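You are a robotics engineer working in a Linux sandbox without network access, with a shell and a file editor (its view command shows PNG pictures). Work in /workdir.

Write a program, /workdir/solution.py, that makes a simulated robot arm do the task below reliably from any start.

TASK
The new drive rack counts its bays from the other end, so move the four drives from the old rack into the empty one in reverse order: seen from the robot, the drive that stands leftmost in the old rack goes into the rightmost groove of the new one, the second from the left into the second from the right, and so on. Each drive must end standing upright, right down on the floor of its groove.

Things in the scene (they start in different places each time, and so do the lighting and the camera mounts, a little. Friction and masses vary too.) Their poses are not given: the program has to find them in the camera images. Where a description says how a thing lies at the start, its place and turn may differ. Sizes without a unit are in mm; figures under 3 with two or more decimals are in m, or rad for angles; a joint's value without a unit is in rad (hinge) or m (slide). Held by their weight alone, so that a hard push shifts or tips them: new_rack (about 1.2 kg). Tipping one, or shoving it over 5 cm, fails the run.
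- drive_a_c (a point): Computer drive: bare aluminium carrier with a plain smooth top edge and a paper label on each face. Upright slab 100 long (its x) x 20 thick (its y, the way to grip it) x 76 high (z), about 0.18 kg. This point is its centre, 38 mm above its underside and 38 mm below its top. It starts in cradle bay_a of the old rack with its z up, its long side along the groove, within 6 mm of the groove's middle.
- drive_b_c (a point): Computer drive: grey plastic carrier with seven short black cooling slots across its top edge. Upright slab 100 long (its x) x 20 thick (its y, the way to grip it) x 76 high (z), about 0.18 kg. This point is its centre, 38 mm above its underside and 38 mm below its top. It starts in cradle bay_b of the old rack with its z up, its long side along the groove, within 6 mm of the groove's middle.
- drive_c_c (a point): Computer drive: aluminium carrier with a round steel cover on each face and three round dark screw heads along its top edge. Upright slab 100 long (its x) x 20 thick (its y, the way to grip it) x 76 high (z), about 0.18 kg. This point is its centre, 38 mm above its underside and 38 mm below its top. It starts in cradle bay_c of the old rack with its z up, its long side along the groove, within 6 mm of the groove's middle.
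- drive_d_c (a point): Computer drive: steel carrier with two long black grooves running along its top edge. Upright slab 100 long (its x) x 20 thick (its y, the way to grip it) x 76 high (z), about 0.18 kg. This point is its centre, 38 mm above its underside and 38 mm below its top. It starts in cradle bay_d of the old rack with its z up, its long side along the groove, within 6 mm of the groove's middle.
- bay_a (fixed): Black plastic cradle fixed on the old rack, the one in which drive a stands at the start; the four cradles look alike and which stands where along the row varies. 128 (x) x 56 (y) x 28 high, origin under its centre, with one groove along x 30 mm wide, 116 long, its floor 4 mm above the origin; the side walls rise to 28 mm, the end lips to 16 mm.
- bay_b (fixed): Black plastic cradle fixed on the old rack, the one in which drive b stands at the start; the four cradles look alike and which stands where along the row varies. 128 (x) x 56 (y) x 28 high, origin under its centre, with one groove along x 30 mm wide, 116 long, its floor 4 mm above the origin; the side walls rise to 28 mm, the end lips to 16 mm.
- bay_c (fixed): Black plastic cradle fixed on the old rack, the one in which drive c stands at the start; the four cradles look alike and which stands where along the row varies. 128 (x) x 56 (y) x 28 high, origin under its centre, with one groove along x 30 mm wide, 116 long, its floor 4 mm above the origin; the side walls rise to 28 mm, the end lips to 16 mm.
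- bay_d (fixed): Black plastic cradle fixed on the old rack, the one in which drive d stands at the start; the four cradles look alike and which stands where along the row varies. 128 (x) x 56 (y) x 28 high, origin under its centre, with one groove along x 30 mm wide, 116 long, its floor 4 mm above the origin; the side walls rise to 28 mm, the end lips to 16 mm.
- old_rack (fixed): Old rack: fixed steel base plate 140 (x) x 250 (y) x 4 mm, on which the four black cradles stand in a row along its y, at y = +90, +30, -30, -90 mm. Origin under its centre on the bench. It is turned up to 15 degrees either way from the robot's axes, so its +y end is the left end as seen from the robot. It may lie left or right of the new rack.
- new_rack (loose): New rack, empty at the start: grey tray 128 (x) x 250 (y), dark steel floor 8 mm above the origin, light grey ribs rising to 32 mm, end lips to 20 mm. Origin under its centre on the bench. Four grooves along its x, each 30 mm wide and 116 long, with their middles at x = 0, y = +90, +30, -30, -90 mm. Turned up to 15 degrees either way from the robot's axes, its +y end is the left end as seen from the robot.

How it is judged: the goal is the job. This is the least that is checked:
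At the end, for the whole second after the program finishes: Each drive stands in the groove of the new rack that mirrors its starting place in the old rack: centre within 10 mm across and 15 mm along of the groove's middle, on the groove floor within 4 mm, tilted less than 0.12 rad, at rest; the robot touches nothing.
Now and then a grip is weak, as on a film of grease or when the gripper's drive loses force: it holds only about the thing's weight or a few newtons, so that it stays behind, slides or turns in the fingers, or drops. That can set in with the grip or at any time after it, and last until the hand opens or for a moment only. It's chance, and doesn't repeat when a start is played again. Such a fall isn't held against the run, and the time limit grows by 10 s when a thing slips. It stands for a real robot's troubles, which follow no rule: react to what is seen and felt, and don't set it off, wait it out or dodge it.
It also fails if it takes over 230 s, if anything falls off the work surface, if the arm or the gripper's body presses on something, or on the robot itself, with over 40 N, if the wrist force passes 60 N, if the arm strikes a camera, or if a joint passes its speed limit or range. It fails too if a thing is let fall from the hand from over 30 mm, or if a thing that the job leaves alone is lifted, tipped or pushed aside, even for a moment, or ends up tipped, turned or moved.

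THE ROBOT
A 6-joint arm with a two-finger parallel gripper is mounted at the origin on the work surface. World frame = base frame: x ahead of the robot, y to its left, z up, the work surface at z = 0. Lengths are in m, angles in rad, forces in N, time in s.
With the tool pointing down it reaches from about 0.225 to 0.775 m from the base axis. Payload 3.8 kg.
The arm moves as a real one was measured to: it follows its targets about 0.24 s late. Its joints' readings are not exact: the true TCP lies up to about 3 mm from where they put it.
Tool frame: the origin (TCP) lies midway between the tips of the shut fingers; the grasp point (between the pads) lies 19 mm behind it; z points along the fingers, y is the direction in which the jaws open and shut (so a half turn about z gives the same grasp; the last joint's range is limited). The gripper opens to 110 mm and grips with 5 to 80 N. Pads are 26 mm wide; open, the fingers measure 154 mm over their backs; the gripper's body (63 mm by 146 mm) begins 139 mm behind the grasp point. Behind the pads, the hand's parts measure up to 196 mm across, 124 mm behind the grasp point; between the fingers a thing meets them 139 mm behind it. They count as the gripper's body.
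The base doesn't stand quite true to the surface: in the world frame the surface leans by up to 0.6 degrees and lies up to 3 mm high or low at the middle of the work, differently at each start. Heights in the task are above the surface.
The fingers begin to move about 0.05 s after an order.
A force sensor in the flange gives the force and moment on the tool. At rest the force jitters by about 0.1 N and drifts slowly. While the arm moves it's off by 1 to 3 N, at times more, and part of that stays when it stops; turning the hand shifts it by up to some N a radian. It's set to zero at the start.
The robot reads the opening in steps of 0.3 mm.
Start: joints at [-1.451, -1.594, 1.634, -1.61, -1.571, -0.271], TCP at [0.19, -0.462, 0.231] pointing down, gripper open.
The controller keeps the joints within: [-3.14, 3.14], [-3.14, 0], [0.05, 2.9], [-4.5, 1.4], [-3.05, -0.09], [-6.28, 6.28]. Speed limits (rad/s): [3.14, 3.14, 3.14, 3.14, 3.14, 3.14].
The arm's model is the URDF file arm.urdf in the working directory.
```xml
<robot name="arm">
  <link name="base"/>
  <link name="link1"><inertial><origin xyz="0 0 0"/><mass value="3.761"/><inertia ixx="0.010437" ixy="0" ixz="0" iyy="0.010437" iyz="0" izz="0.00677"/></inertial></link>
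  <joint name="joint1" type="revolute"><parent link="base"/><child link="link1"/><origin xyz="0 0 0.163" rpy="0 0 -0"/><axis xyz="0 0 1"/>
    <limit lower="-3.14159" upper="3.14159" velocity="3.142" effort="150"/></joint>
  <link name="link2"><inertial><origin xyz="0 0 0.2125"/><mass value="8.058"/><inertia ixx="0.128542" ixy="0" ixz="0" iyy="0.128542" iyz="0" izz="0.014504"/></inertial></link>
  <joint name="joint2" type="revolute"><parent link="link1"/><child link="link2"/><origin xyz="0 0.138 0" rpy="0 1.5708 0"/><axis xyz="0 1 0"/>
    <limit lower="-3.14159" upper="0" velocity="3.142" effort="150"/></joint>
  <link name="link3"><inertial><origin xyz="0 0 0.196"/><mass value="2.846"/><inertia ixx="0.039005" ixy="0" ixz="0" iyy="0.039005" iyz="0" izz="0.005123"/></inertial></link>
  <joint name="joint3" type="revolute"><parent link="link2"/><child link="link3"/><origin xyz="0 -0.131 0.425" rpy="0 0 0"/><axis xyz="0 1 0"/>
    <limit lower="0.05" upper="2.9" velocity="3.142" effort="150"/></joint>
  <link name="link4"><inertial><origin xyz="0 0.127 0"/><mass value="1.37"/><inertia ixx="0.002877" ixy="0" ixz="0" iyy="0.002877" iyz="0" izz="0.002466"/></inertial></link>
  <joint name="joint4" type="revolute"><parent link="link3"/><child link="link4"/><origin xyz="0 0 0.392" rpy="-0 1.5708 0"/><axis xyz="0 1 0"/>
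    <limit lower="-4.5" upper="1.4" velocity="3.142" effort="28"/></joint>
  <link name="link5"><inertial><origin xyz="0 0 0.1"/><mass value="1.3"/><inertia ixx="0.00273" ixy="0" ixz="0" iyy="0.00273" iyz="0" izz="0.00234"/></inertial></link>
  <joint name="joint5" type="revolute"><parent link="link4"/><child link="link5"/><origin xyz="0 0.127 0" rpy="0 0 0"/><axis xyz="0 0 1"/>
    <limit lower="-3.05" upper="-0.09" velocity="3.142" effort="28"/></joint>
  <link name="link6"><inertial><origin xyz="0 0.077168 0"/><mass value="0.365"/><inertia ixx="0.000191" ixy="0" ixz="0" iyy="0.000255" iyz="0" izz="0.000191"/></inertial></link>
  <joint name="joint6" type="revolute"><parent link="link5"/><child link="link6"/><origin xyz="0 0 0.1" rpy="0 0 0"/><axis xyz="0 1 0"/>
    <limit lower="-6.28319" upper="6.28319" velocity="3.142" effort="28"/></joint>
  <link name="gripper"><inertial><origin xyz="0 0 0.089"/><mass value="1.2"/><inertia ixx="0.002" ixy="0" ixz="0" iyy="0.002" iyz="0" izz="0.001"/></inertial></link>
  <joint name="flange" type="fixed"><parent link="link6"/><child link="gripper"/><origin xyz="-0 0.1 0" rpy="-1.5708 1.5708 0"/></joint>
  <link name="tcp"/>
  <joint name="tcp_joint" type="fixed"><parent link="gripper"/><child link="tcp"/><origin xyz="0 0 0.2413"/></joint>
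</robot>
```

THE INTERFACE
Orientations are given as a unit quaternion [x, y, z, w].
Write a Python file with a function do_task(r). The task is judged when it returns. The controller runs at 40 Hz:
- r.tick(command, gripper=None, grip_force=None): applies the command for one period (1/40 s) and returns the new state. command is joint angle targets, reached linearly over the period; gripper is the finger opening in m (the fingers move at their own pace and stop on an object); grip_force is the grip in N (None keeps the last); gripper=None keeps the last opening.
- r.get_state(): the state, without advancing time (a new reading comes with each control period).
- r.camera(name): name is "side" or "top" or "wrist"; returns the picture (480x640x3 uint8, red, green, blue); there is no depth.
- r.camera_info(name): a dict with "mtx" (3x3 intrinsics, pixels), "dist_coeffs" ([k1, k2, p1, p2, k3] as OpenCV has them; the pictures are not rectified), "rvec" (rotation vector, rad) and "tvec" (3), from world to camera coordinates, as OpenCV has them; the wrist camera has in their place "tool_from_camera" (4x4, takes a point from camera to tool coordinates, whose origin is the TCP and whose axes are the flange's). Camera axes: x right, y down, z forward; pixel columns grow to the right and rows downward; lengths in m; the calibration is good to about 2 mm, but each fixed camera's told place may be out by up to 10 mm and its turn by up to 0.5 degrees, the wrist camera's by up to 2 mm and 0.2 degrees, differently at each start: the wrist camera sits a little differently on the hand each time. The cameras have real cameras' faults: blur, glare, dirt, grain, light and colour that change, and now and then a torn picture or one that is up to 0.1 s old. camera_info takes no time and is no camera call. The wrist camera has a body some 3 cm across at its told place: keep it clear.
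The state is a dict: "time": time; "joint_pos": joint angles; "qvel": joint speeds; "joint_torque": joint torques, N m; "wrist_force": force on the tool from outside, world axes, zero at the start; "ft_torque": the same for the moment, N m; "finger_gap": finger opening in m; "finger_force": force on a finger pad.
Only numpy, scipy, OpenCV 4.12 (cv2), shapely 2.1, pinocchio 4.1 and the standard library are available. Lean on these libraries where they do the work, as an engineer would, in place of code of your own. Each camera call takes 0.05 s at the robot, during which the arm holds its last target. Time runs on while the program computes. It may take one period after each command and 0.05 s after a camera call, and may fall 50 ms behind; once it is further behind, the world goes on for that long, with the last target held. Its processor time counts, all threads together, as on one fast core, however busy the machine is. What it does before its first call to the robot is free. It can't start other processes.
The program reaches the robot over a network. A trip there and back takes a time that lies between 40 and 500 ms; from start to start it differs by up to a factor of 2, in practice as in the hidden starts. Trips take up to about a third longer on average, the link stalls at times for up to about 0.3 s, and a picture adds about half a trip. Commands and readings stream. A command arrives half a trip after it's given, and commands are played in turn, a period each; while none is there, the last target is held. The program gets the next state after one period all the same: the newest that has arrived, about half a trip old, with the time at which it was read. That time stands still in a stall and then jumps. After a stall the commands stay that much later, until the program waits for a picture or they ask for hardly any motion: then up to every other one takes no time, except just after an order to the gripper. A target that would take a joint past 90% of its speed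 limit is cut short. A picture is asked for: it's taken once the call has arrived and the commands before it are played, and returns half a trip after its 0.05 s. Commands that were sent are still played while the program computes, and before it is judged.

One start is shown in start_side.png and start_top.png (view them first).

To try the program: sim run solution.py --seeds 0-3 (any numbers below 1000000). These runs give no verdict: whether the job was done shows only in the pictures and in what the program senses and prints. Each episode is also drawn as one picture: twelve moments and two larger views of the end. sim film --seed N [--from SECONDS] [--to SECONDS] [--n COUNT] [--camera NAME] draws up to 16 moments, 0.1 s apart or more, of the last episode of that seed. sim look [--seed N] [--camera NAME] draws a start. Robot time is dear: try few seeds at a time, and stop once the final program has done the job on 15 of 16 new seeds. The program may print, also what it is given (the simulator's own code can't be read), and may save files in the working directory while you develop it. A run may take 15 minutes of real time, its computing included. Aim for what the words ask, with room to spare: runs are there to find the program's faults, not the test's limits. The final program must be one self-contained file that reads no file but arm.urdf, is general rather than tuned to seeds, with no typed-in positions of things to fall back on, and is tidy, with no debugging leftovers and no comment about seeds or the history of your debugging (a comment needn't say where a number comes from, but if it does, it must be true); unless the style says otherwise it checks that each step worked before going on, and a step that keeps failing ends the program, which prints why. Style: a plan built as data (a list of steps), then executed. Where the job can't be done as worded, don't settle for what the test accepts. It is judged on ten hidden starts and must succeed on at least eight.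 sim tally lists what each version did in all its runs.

View /workdir/start_side.png

View /workdir/start_top.png

```bash
cd /workdir; ls -la; sim --help; sim run --help; sim film --help; sim look --help; nproc; python3 -V
```

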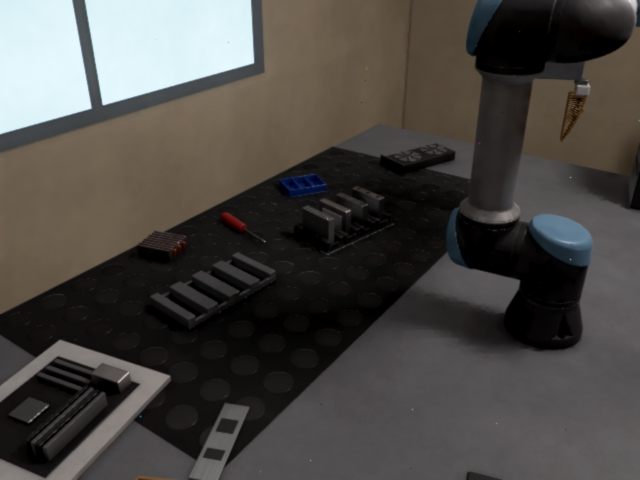

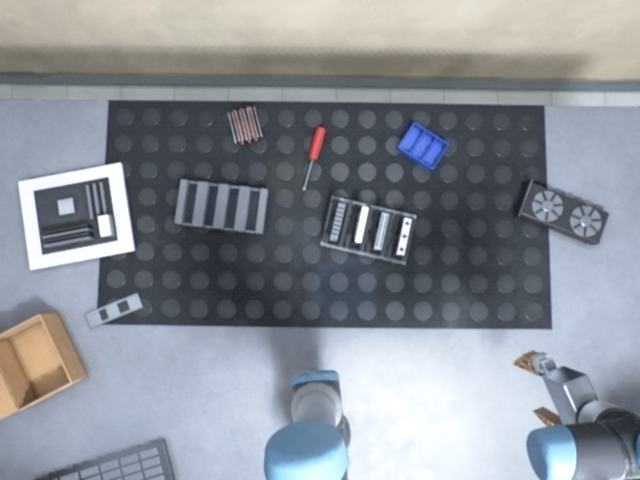

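```text
total 628
drwxr-xr-x  3 agent agent   4096 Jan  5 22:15 .
drwxr-xr-x 23 root  root    4096 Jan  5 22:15 ..
-rw-r--r--  1 agent agent   2853 Jan  1  1970 arm.urdf
drwxr-xr-x  2 agent agent   4096 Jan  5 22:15 pics
-rw-r--r--  1 agent agent 280555 Jan  1  1970 start_side.png
-rw-r--r--  1 agent agent 340811 Jan  1  1970 start_top.png
usage: sim [-h] {run,look,film,tally} ...

positional arguments:
  {run,look,film,tally}

options:
  -h, --help            show this help message and exit
usage: sim run [-h] [--seeds SEEDS] [--film] program

positional arguments:
  program

options:
  -h, --help     show this help message and exit
  --seeds SEEDS
  --film
usage: sim film [-h] [--seed SEED] [--from START] [--to STOP] [--n N]
                [--camera CAMERA]

options:
  -h, --help       show this help message and exit
  --seed SEED
  --from START
  --to STOP
  --n N
  --camera CAMERA
usage: sim look [-h] [--seed SEED] [--camera CAMERA]

options:
  -h, --help       show this help message and exit
  --seed SEED
  --camera CAMERA
4
Python 3.13.15
```

```bash
cd /workdir; for s in 1 2 3 4 5 6; do sim look --seed $s --camera top; done; sim look --seed 1 --camera wrist; sim look --seed 1 --camera side; ls pics; python3 -c "import cv2,scipy,pinocchio,shapely;print('ok')"; python3 -c "import matplotlib"
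```

```text
picture: /workdir/pics/look_1.png
picture: /workdir/pics/look_2.png
picture: /workdir/pics/look_3.png
picture: /workdir/pics/look_4.png
picture: /workdir/pics/look_5.png
picture: /workdir/pics/look_6.png
picture: /workdir/pics/look_7.png
picture: /workdir/pics/look_8.png
look_1.png
look_2.png
look_3.png
look_4.png
look_5.png
look_6.png
look_7.png
look_8.png
ok
Traceback (most recent call last):
  File "<string>", line 1, in <module>
    import matplotlib
ModuleNotFoundError: No module named 'matplotlib'
```

```bash
cd /workdir; mkdir -p dev; cat > dev/mont.py <<E
import sys,cv2,numpy as np
out,c=sys.argv[1],int(sys.argv[2]); ims=[cv2.imread(f) for f in sys.argv[3:]]
while len(ims)%c: ims.append(ims[0]*0)
cv2.imwrite(out,np.vstack([np.hstack(ims[i:i+c]) for i in range(0,len(ims),c)]))
E
python3 dev/mont.py dev/m.png 3 pics/look_[1-8].png
```

View /workdir/dev/m.png

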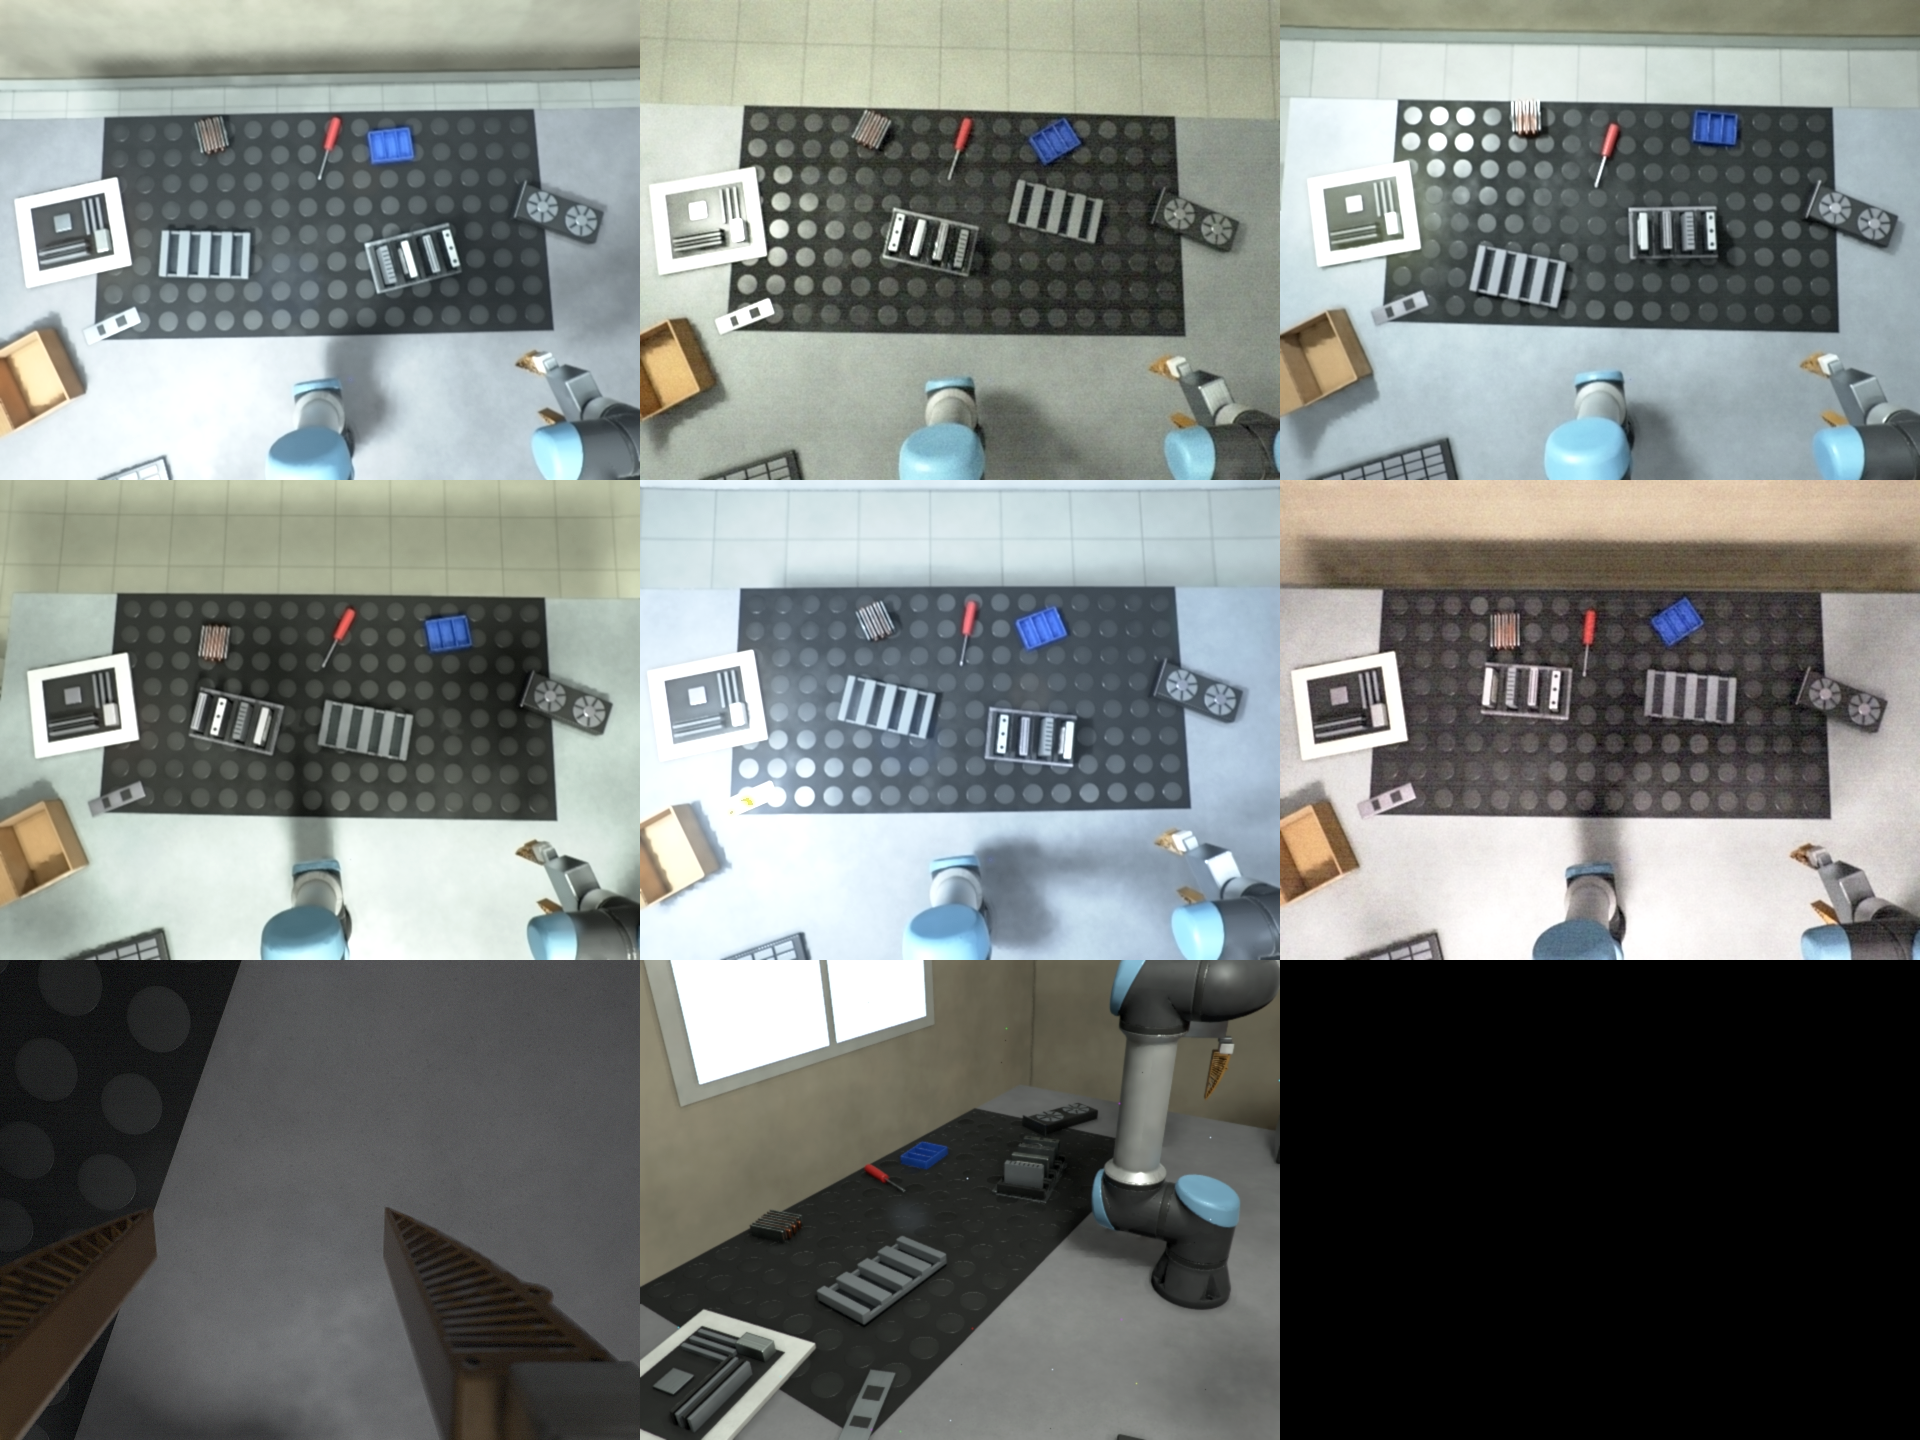

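```bash
cd /workdir; cat > dev/p0.py <<E
import numpy as np,pickle
def do_task(r):
    np.set_printoptions(precision=4,suppress=True)
    print(r.get_state())
    d={}
    for c in ("top","side","wrist"):
        d[c]=r.camera_info(c); print(c,d[c])
        d[c+"_im"]=r.camera(c); print(r.get_state()["time"])
    pickle.dump(d,open("dev/p0.pkl","wb"))
    q=r.get_state()["joint_pos"]
    for i in range(60):
        s=r.tick(q,0.0,40); print(i,round(s["time"],3),s["finger_gap"],s["finger_force"])
E
sim run dev/p0.py --seeds 1; ls dev
```

```text
seed 1: ran (5.48 s)
  peaks (forces smoothed over 0.04 s; joint_speed as a share of its limit): {'wrist_N': 0.02, 'joint_speed': 0.0}
  printed:
    {'time': 0.0, 'joint_pos': array([-1.4513, -1.5943,  1.6338, -1.6103, -1.5708, -0.2713]), 'qvel': array([-0.    ,  0.0001, -0.0005, -0.0002,  0.0017,  0.0013]), 'joint_torque': array([  0.2028, -23.2973, -24.5713,  -2.8334,   0.0258,   0.0118]), 'wrist_force': array([0., 0., 0.]), 'ft_torque': array([0.0117, 0.0078, 0.0044]), 'finger_force': 0.0, 'finger_gap': 0.110514}
    top {'mtx': array([[425.72,   0.  , 319.5 ],
           [  0.  , 425.72, 239.5 ],
           [  0.  ,   0.  ,   1.  ]]), 'dist_coeffs': array([-0.05,  0.06,  0.  ,  0.  ,  0.  ]), 'rvec': array([ 2.1369, -2.1807,  0.1228]), 'tvec': array([0.0322, 0.5504, 1.1557])}
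    0.5167
    side {'mtx': array([[606.2667,   0.    , 319.5667],
           [  0.    , 605.7467, 234.3533],
           [  0.    ,   0.    ,   1.    ]]), 'dist_coeffs': array([0., 0., 0., 0., 0.]), 'rvec': array([ 0.7213, -2.3498,  1.3971]), 'tvec': array([0.4614, 0.1861, 1.2271])}
    1.3583
    wrist {'mtx': array([[489.59,   0.  , 316.41],
           [  0.  , 489.59, 217.19],
           [  0.  ,   0.  ,   1.  ]]), 'dist_coeffs': array([0., 0., 0., 0., 0.]), 'tool_from_camera': array([[ 0.0008,  0.9669,  0.255 , -0.0855],
           [-1.    ,  0.0008, -0.    , -0.0226],
           [-0.0002, -0.255 ,  0.9669, -0.2209],
           [ 0.    ,  0.    ,  0.    ,  1.    ]])}
    2.15
    0 2.175 0.110514 0.0
    1 2.183 0.110514 0.0
    2 2.208 0.110514 0.0
    3 2.233 0.110514 0.0
    4 2.3 0.110514 0.0
    5 2.325 0.110514 0.0
    6 2.35 0.110514 0.0
    7 2.383 0.110514 0.0
    8 2.408 0.110514 0.0
    9 2.433 0.110514 0.0
    10 2.442 0.110514 0.0
    11 2.467 0.110514 0.0
    12 2.492 0.110514 0.0
    13 2.533 0.110514 0.0
    14 2.558 0.110514 0.0
    15 2.583 0.110514 0.0
    16 2.608 0.110514 0.0
    17 2.633 0.110514 0.0
    18 2.658 0.110514 0.0
    19 2.683 0.110514 0.0
    20 2.708 0.110514 0.0
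    21 2.733 0.110514 0.0
    22 2.758 0.10888400000000001 0.0
    23 2.775 0.10562400000000001 0.0
    24 2.8 0.098778 0.0
    25 2.825 0.090628 0.0
    26 2.85 0.0815 0.0
    27 2.875 0.07172 0.0
    28 2.9 0.061614 0.0
    29 2.908 0.058354 0.0
    30 2.933 0.047922 0.0
    31 2.958 0.03749 0.0
    32 3.0 0.020212 0.0
    33 3.025 0.012062 0.0
    34 3.05 0.007172 0.0
    35 3.075 0.0042380000000000004 0.0
    36 3.108 0.0019560000000000003 0.0
    37 3.133 0.001304 0.0
    38 3.158 0.000652 0.0
    39 3.183 0.000326 0.0
    40 3.208 0.000326 0.0
    41 3.225 0.000326 0.0
    42 3.242 0.000326 0.0
    43 3.267 0.000326 0.0
    44 3.292 0.000326 0.0
    45 3.333 0.000326 0.0
    46 3.358 0.000326 0.0
    47 3.367 0.000326 0.0
    48 3.392 0.000326 0.0
    49 3.417 0.000326 0.0
    50 3.442 0.000326 0.0
    51 3.467 0.000326 0.0
    52 3.492 0.000326 0.0
    53 3.517 0.000326 0.0
    54 3.542 0.000326 0.0
    55 3.575 0.000326 0.0
    56 3.6 0.000326 0.0
    57 3.633 0.000326 0.0
    58 3.658 0.000326 0.0
    59 3.683 0.000326 0.0
seed 1 drawn, picture: /workdir/pics/film_1_1.png
1 run
m.png
mont.py
p0.pkl
p0.py
```

```bash
cd /workdir; cat > dev/c0.py <<E
import numpy as np,cv2,pickle,time
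def ortho(im,info,z,x0=0.2,x1=0.85,y0=-0.55,y1=0.55,s=0.003):
    X,Y=np.meshgrid(np.arange(x0,x1,s),np.arange(y0,y1,s),indexing='ij')
    P=np.stack([X,Y,X*0+z],-1).reshape(-1,3)
    uv=cv2.projectPoints(P,info['rvec'],info['tvec'],info['mtx'],info['dist_coeffs'])[0].reshape(X.shape+(2,)).astype('f4')
    return cv2.remap(np.sqrt(im.mean(2)).astype('f4'),uv,None,cv2.INTER_LINEAR),X,Y
def match(im,info,kind):
    z=0.032 if kind=='new' else 0.084
    o,X,Y=ortho(im,info,z)
    a,b=np.meshgrid(np.arange(-40,41)*.003,np.arange(-56,57)*.003,indexing='ij')
    best=None
    yaws=np.radians(np.arange(-18,19,3));S=[]
    for w in yaws:
        x=np.cos(w)*a+np.sin(w)*b;y=-np.sin(w)*a+np.cos(w)*b
        d=np.min(abs(y[...,None]-np.array([.09,.03,-.03,-.09])),-1)
        if kind=='new': t=(abs(x)<.064)&(abs(y)<.125)&(d>.015); m=(abs(x)<.08)&(abs(y)<.143)
        else: t=(abs(x)<.05)&(d<.01); m=(abs(x)<.07)&(abs(y)<.143)
        t=cv2.GaussianBlur(t.astype('f4'),(0,0),1)
        S.append(cv2.matchTemplate(o,t,cv2.TM_CCOEFF_NORMED,mask=m.astype('f4')))
    S=np.array(S);k=S.argmax(0);S=S.max(0);out=[]
    for _ in range(4):
        i,j=np.unravel_index(S.argmax(),S.shape)
        out.append((S[i,j],X[i+40,j+56],Y[i+40,j+56],yaws[k[i,j]]))
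        S[max(0,i-12):i+12,max(0,j-12):j+12]=-1
    return np.array(out)
def coarse(im,info):
    n=match(im,info,'new')[0]; o=match(im,info,'old')
    o=[c for c in o if np.hypot(*(c[1:3]-n[1:3]))>.2]
    return o[0],n
if __name__=="__main__":
    np.set_printoptions(precision=3,suppress=True)
    d=pickle.load(open('dev/p0.pkl','rb'))
    for c in ('top','side'):
        R=cv2.Rodrigues(d[c]['rvec'])[0];print(-R.T@d[c]['tvec'])
    for f in ['start_top.png']+['pics/look_%d.png'%i for i in range(1,7)]:
        im=cv2.imread(f);t=time.time();print(f);print(np.hstack([match(im,d['top'],'new'),match(im,d['top'],'old')]),time.time()-t)
    import pinocchio as pin
    m=pin.buildModelFromUrdf('arm.urdf');D=m.createData();pin.framesForwardKinematics(m,D,np.array([-1.451,-1.594,1.634,-1.61,-1.571,-.271]));print(D.oMf[m.getFrameId('tcp')])
E
python3 dev/c0.py
```

```text
[0.411 0.018 1.212]
[-0.188  1.074  0.751]
start_top.png
[[ 0.914  0.653  0.299 -0.157  0.838  0.575 -0.118 -0.262]
 [ 0.768  0.644  0.242 -0.157  0.697  0.56  -0.178 -0.262]
 [ 0.713  0.662  0.356 -0.157  0.661  0.593 -0.061 -0.262]
 [ 0.647  0.635  0.182 -0.157  0.623  0.611 -0.127 -0.262]] 0.3023076057434082
pics/look_1.png
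[[ 0.909  0.515  0.344 -0.052  0.705  0.494 -0.244  0.262]
 [ 0.698  0.515  0.287 -0.052  0.636  0.512 -0.301  0.209]
 [ 0.63   0.506 -0.226  0.209  0.582  0.506  0.359 -0.052]
 [ 0.606  0.515 -0.283  0.209  0.565  0.479 -0.187  0.262]] 0.28432583808898926
pics/look_2.png
[[ 0.9    0.626 -0.25  -0.262  0.748  0.551  0.104 -0.262]
 [ 0.743  0.644 -0.196 -0.262  0.613  0.566  0.161 -0.262]
 [ 0.723  0.614 -0.307 -0.262  0.543  0.62  -0.211 -0.262]
 [ 0.631  0.662 -0.259 -0.209  0.532  0.587  0.095 -0.157]] 0.27913713455200195
pics/look_3.png
[[ 0.903  0.458  0.251 -0.209  0.728  0.569 -0.187  0.   ]
 [ 0.749  0.47   0.308 -0.209  0.632  0.569 -0.25   0.   ]
 [ 0.716  0.443  0.197 -0.209  0.584  0.569 -0.127  0.   ]
 [ 0.653  0.494  0.245 -0.157  0.567  0.467  0.266 -0.262]] 0.26956725120544434
pics/look_4.png
[[ 0.888  0.521 -0.106 -0.209  0.767  0.554  0.263 -0.262]
 [ 0.703  0.509 -0.163 -0.209  0.626  0.572  0.32  -0.262]
 [ 0.652  0.563  0.245 -0.262  0.591  0.545  0.203 -0.209]
 [ 0.633  0.533 -0.049 -0.209  0.558  0.515 -0.127 -0.209]] 0.26751184463500977
pics/look_5.png
[[ 0.881  0.593  0.227 -0.209  0.72   0.5   -0.181 -0.105]
 [ 0.726  0.605  0.284 -0.209  0.622  0.581  0.248 -0.262]
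 [ 0.704  0.578  0.17  -0.262  0.577  0.59   0.188 -0.262]
 [ 0.615  0.629  0.218 -0.262  0.545  0.461 -0.178  0.   ]] 0.2767035961151123
pics/look_6.png
[[ 0.898  0.614 -0.235 -0.105  0.804  0.641  0.23  -0.052]
 [ 0.715  0.605 -0.292 -0.105  0.63   0.644  0.293 -0.052]
 [ 0.624  0.62  -0.178 -0.105  0.591  0.614 -0.253 -0.105]
 [ 0.611  0.659  0.269 -0.105  0.588  0.62  -0.199 -0.105]] 0.2810022830963135
  R =
   -0.380921     0.924607 -0.000294864
    0.924607     0.380921  0.000774971
 0.000828864  2.25697e-05           -1
  p =  0.190522 -0.462095  0.230828
```

```bash
cd /workdir; sed '/^if __name__/,$d' dev/c0.py > dev/p1.py; cat >> dev/p1.py <<E
import pinocchio as pin, os
from scipy.spatial.transform import Rotation as Ro
cv2.setNumThreads(1)
M=pin.buildModelFromUrdf('arm.urdf');D=M.createData();F=M.getFrameId('tcp')
def fk(q):
    pin.framesForwardKinematics(M,D,q);return D.oMf[F].homogeneous.copy()
def ik(T,q):
    q=q.copy()
    for _ in range(30):
        e=pin.log6(pin.SE3(np.linalg.inv(fk(q))@T)).vector
        if abs(e).max()<1e-6:break
        q+=np.linalg.solve(pin.computeFrameJacobian(M,D,q,F,pin.LOCAL),e)
    return q
def tool(c,x,y,z):
    T=np.eye(4);R=Ro.from_euler('z',c[3]).as_matrix();T[:3,:3]=R@np.diag([-1,1,-1]);T[:3,3]=R@[x,y,z]+[c[1],c[2],0];return T
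def do_task(r):
    info={c:r.camera_info(c) for c in('top','side','wrist')}
    log=dict(info=info,top=r.camera('top'),side=r.camera('side'),w=[])
    old,new=coarse(log['top'],info['top']);log['old']=old;log['new']=new;print(old,new)
    q=r.get_state()['joint_pos']
    def move(T,dur,g):
        nonlocal q
        A=fk(q);w=Ro.from_matrix(T[:3,:3]@A[:3,:3].T).as_rotvec();n=int(dur*40)
        for i in range(1,n+1):
            u=i/n;u=u**3*(10-15*u+6*u*u);B=np.eye(4);B[:3,:3]=Ro.from_rotvec(w*u).as_matrix()@A[:3,:3];B[:3,3]=A[:3,3]*(1-u)+u*T[:3,3]
            q=ik(B,q);r.tick(q,g)
        e=[]
        for i in range(40):
            s=r.tick(q);e.append(np.linalg.norm(fk(s['joint_pos'])[:3,3]-T[:3,3]))
        print(np.round(np.array(e[::3])*1e3,2),s['wrist_force'].round(2))
        im=r.camera('wrist');log['w'].append((im,fk(r.get_state()['joint_pos'])))
    for c in(old,new):
        move(tool(c,-.085,0,.17),3,.11)
        move(tool(c,-.06,.06,.12),1.2,.044)
        move(tool(c,0,-.03,.12),1.2,.044)
    pickle.dump(log,open('dev/v_%d.pkl'%(old[1]*1e3+old[2]*1e6),'wb'))
E
sim run dev/p1.py --seeds 1-3; python3 -c "
import pickle,glob,cv2,numpy as np
R=[]
for f in sorted(glob.glob('dev/v_*')):
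    d=pickle.load(open(f,'rb'));w=[a[0][...,::-1] for a in d['w']];R+=[np.hstack(w[:3]),np.hstack(w[3:])]
cv2.imwrite('dev/m.png',np.vstack(R[:3]));cv2.imwrite('dev/m2.png',np.vstack(R[3:]))"
```

View /workdir/dev/m.png

View /workdir/dev/m2.png

```text
seed 1: ran (24.97 s, 0.3 s of it while the program computed)
  peaks (forces smoothed over 0.04 s; joint_speed as a share of its limit): {'wrist_N': 0.63, 'joint_speed': 0.31}
  printed:
    [ 0.70494241  0.494      -0.244       0.26179939] [ 0.90846831  0.515       0.344      -0.05235988]
    [34.32 26.77 20.28 14.28 10.41  6.32  4.17  2.48  1.51  0.83  0.52  0.21
      0.12  0.06] [0.84 7.69 0.57]
    [57.82 52.68 39.57 30.12 22.24 16.11 10.48  7.14  4.45  2.65  1.19  0.79
      0.43  0.17] [1.38 7.51 0.32]
    [70.1  62.64 52.42 38.63 30.5  19.48 11.85  7.06  4.57  2.24  1.38  0.67
      0.44  0.19] [ 1.73  7.64 -0.33]
    [69.74 55.88 48.09 28.74 21.74 13.21  8.73  5.51  2.95  1.62  0.95  0.55
      0.3   0.15] [ 2.05  5.75 -0.1 ]
    [55.78 52.36 41.37 34.76 24.81 16.89 10.56  7.22  5.07  2.35  1.2   0.7
      0.37  0.19] [2.69 5.4  0.03]
    [75.03 62.76 51.21 37.45 30.5  21.28 14.57  7.44  4.21  2.33  1.45  0.73
      0.34  0.23] [2.01 6.88 0.84]
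seed 2: ran (24.65 s, 0.27 s of it while the program computed)
  peaks (forces smoothed over 0.04 s; joint_speed as a share of its limit): {'wrist_N': 0.74, 'joint_speed': 0.33}
  printed:
    [ 0.74898303  0.56        0.086      -0.20943951] [ 0.89890832  0.65       -0.268      -0.20943951]
    [62.11 47.59 35.67 24.9  17.17 11.8   8.64  4.05  2.43  1.25  0.68  0.39
      0.2   0.11] [-0.73  1.2   0.25]
    [56.06 44.78 36.05 27.63 20.01 16.98  9.06  5.11  3.5   1.59  0.86  0.53
      0.31  0.12] [ 0.22  1.09 -0.23]
    [76.26 59.02 46.21 42.44 26.3  19.54 13.91  6.62  4.54  2.35  1.28  0.65
      0.32  0.18] [-0.47  1.41  0.39]
    [30.87 23.69 18.86 13.09  8.6   5.58  4.05  2.24  1.09  0.68  0.35  0.18
      0.11  0.05] [-0.19  1.69  0.52]
    [51.46 41.82 33.51 27.77 22.32 13.36  8.54  5.39  3.95  3.71  0.98  0.53
      0.25  0.13] [ 0.32  1.53 -0.24]
    [70.21 57.62 46.08 39.85 25.14 17.71  9.95  6.18  3.48  1.91  1.04  0.58
      0.3   0.16] [0.16 2.26 0.11]
seed 3: ran (23.95 s, 0.28 s of it while the program computed)
  peaks (forces smoothed over 0.04 s; joint_speed as a share of its limit): {'wrist_N': 0.55, 'joint_speed': 0.23}
  printed:
    [ 0.72140747  0.563      -0.184       0.        ] [ 0.89506829  0.431       0.254      -0.15707963]
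    [33.9  26.35 18.49 13.41  8.5   5.31  3.34  2.3   0.98  0.65  0.31  0.14
      0.08  0.04] [-1.7   0.08 -1.02]
    [53.8  40.64 32.04 22.28 16.87 11.94  7.22  4.02  2.27  1.25  0.72  0.39
      0.18  0.1 ] [-1.97 -0.74 -1.07]
    [64.05 51.24 38.69 28.36 20.4  13.18  7.95  4.26  2.53  1.37  0.8   0.41
      0.2   0.13] [-2.17  0.22 -0.87]
    [42.91 36.72 25.06 16.77 11.09  7.74  4.36  2.82  1.38  0.7   0.43  0.23
      0.11  0.05] [-0.92 -0.41 -0.04]
    [47.1  40.75 30.7  21.32 17.51 12.82  7.2   4.2   2.08  1.06  0.58  0.36
      0.17  0.1 ] [-1.53  0.31 -1.07]
    [62.71 49.88 38.63 30.49 20.37 13.16  9.45  4.53  2.87  1.37  0.91  0.4
      0.25  0.12] [-1.52  0.17 -0.65]
seed 1 drawn, picture: /workdir/pics/film_4_1.png
seed 2 drawn, picture: /workdir/pics/film_4_2.png
seed 3 drawn, picture: /workdir/pics/film_4_3.png
3 run
```

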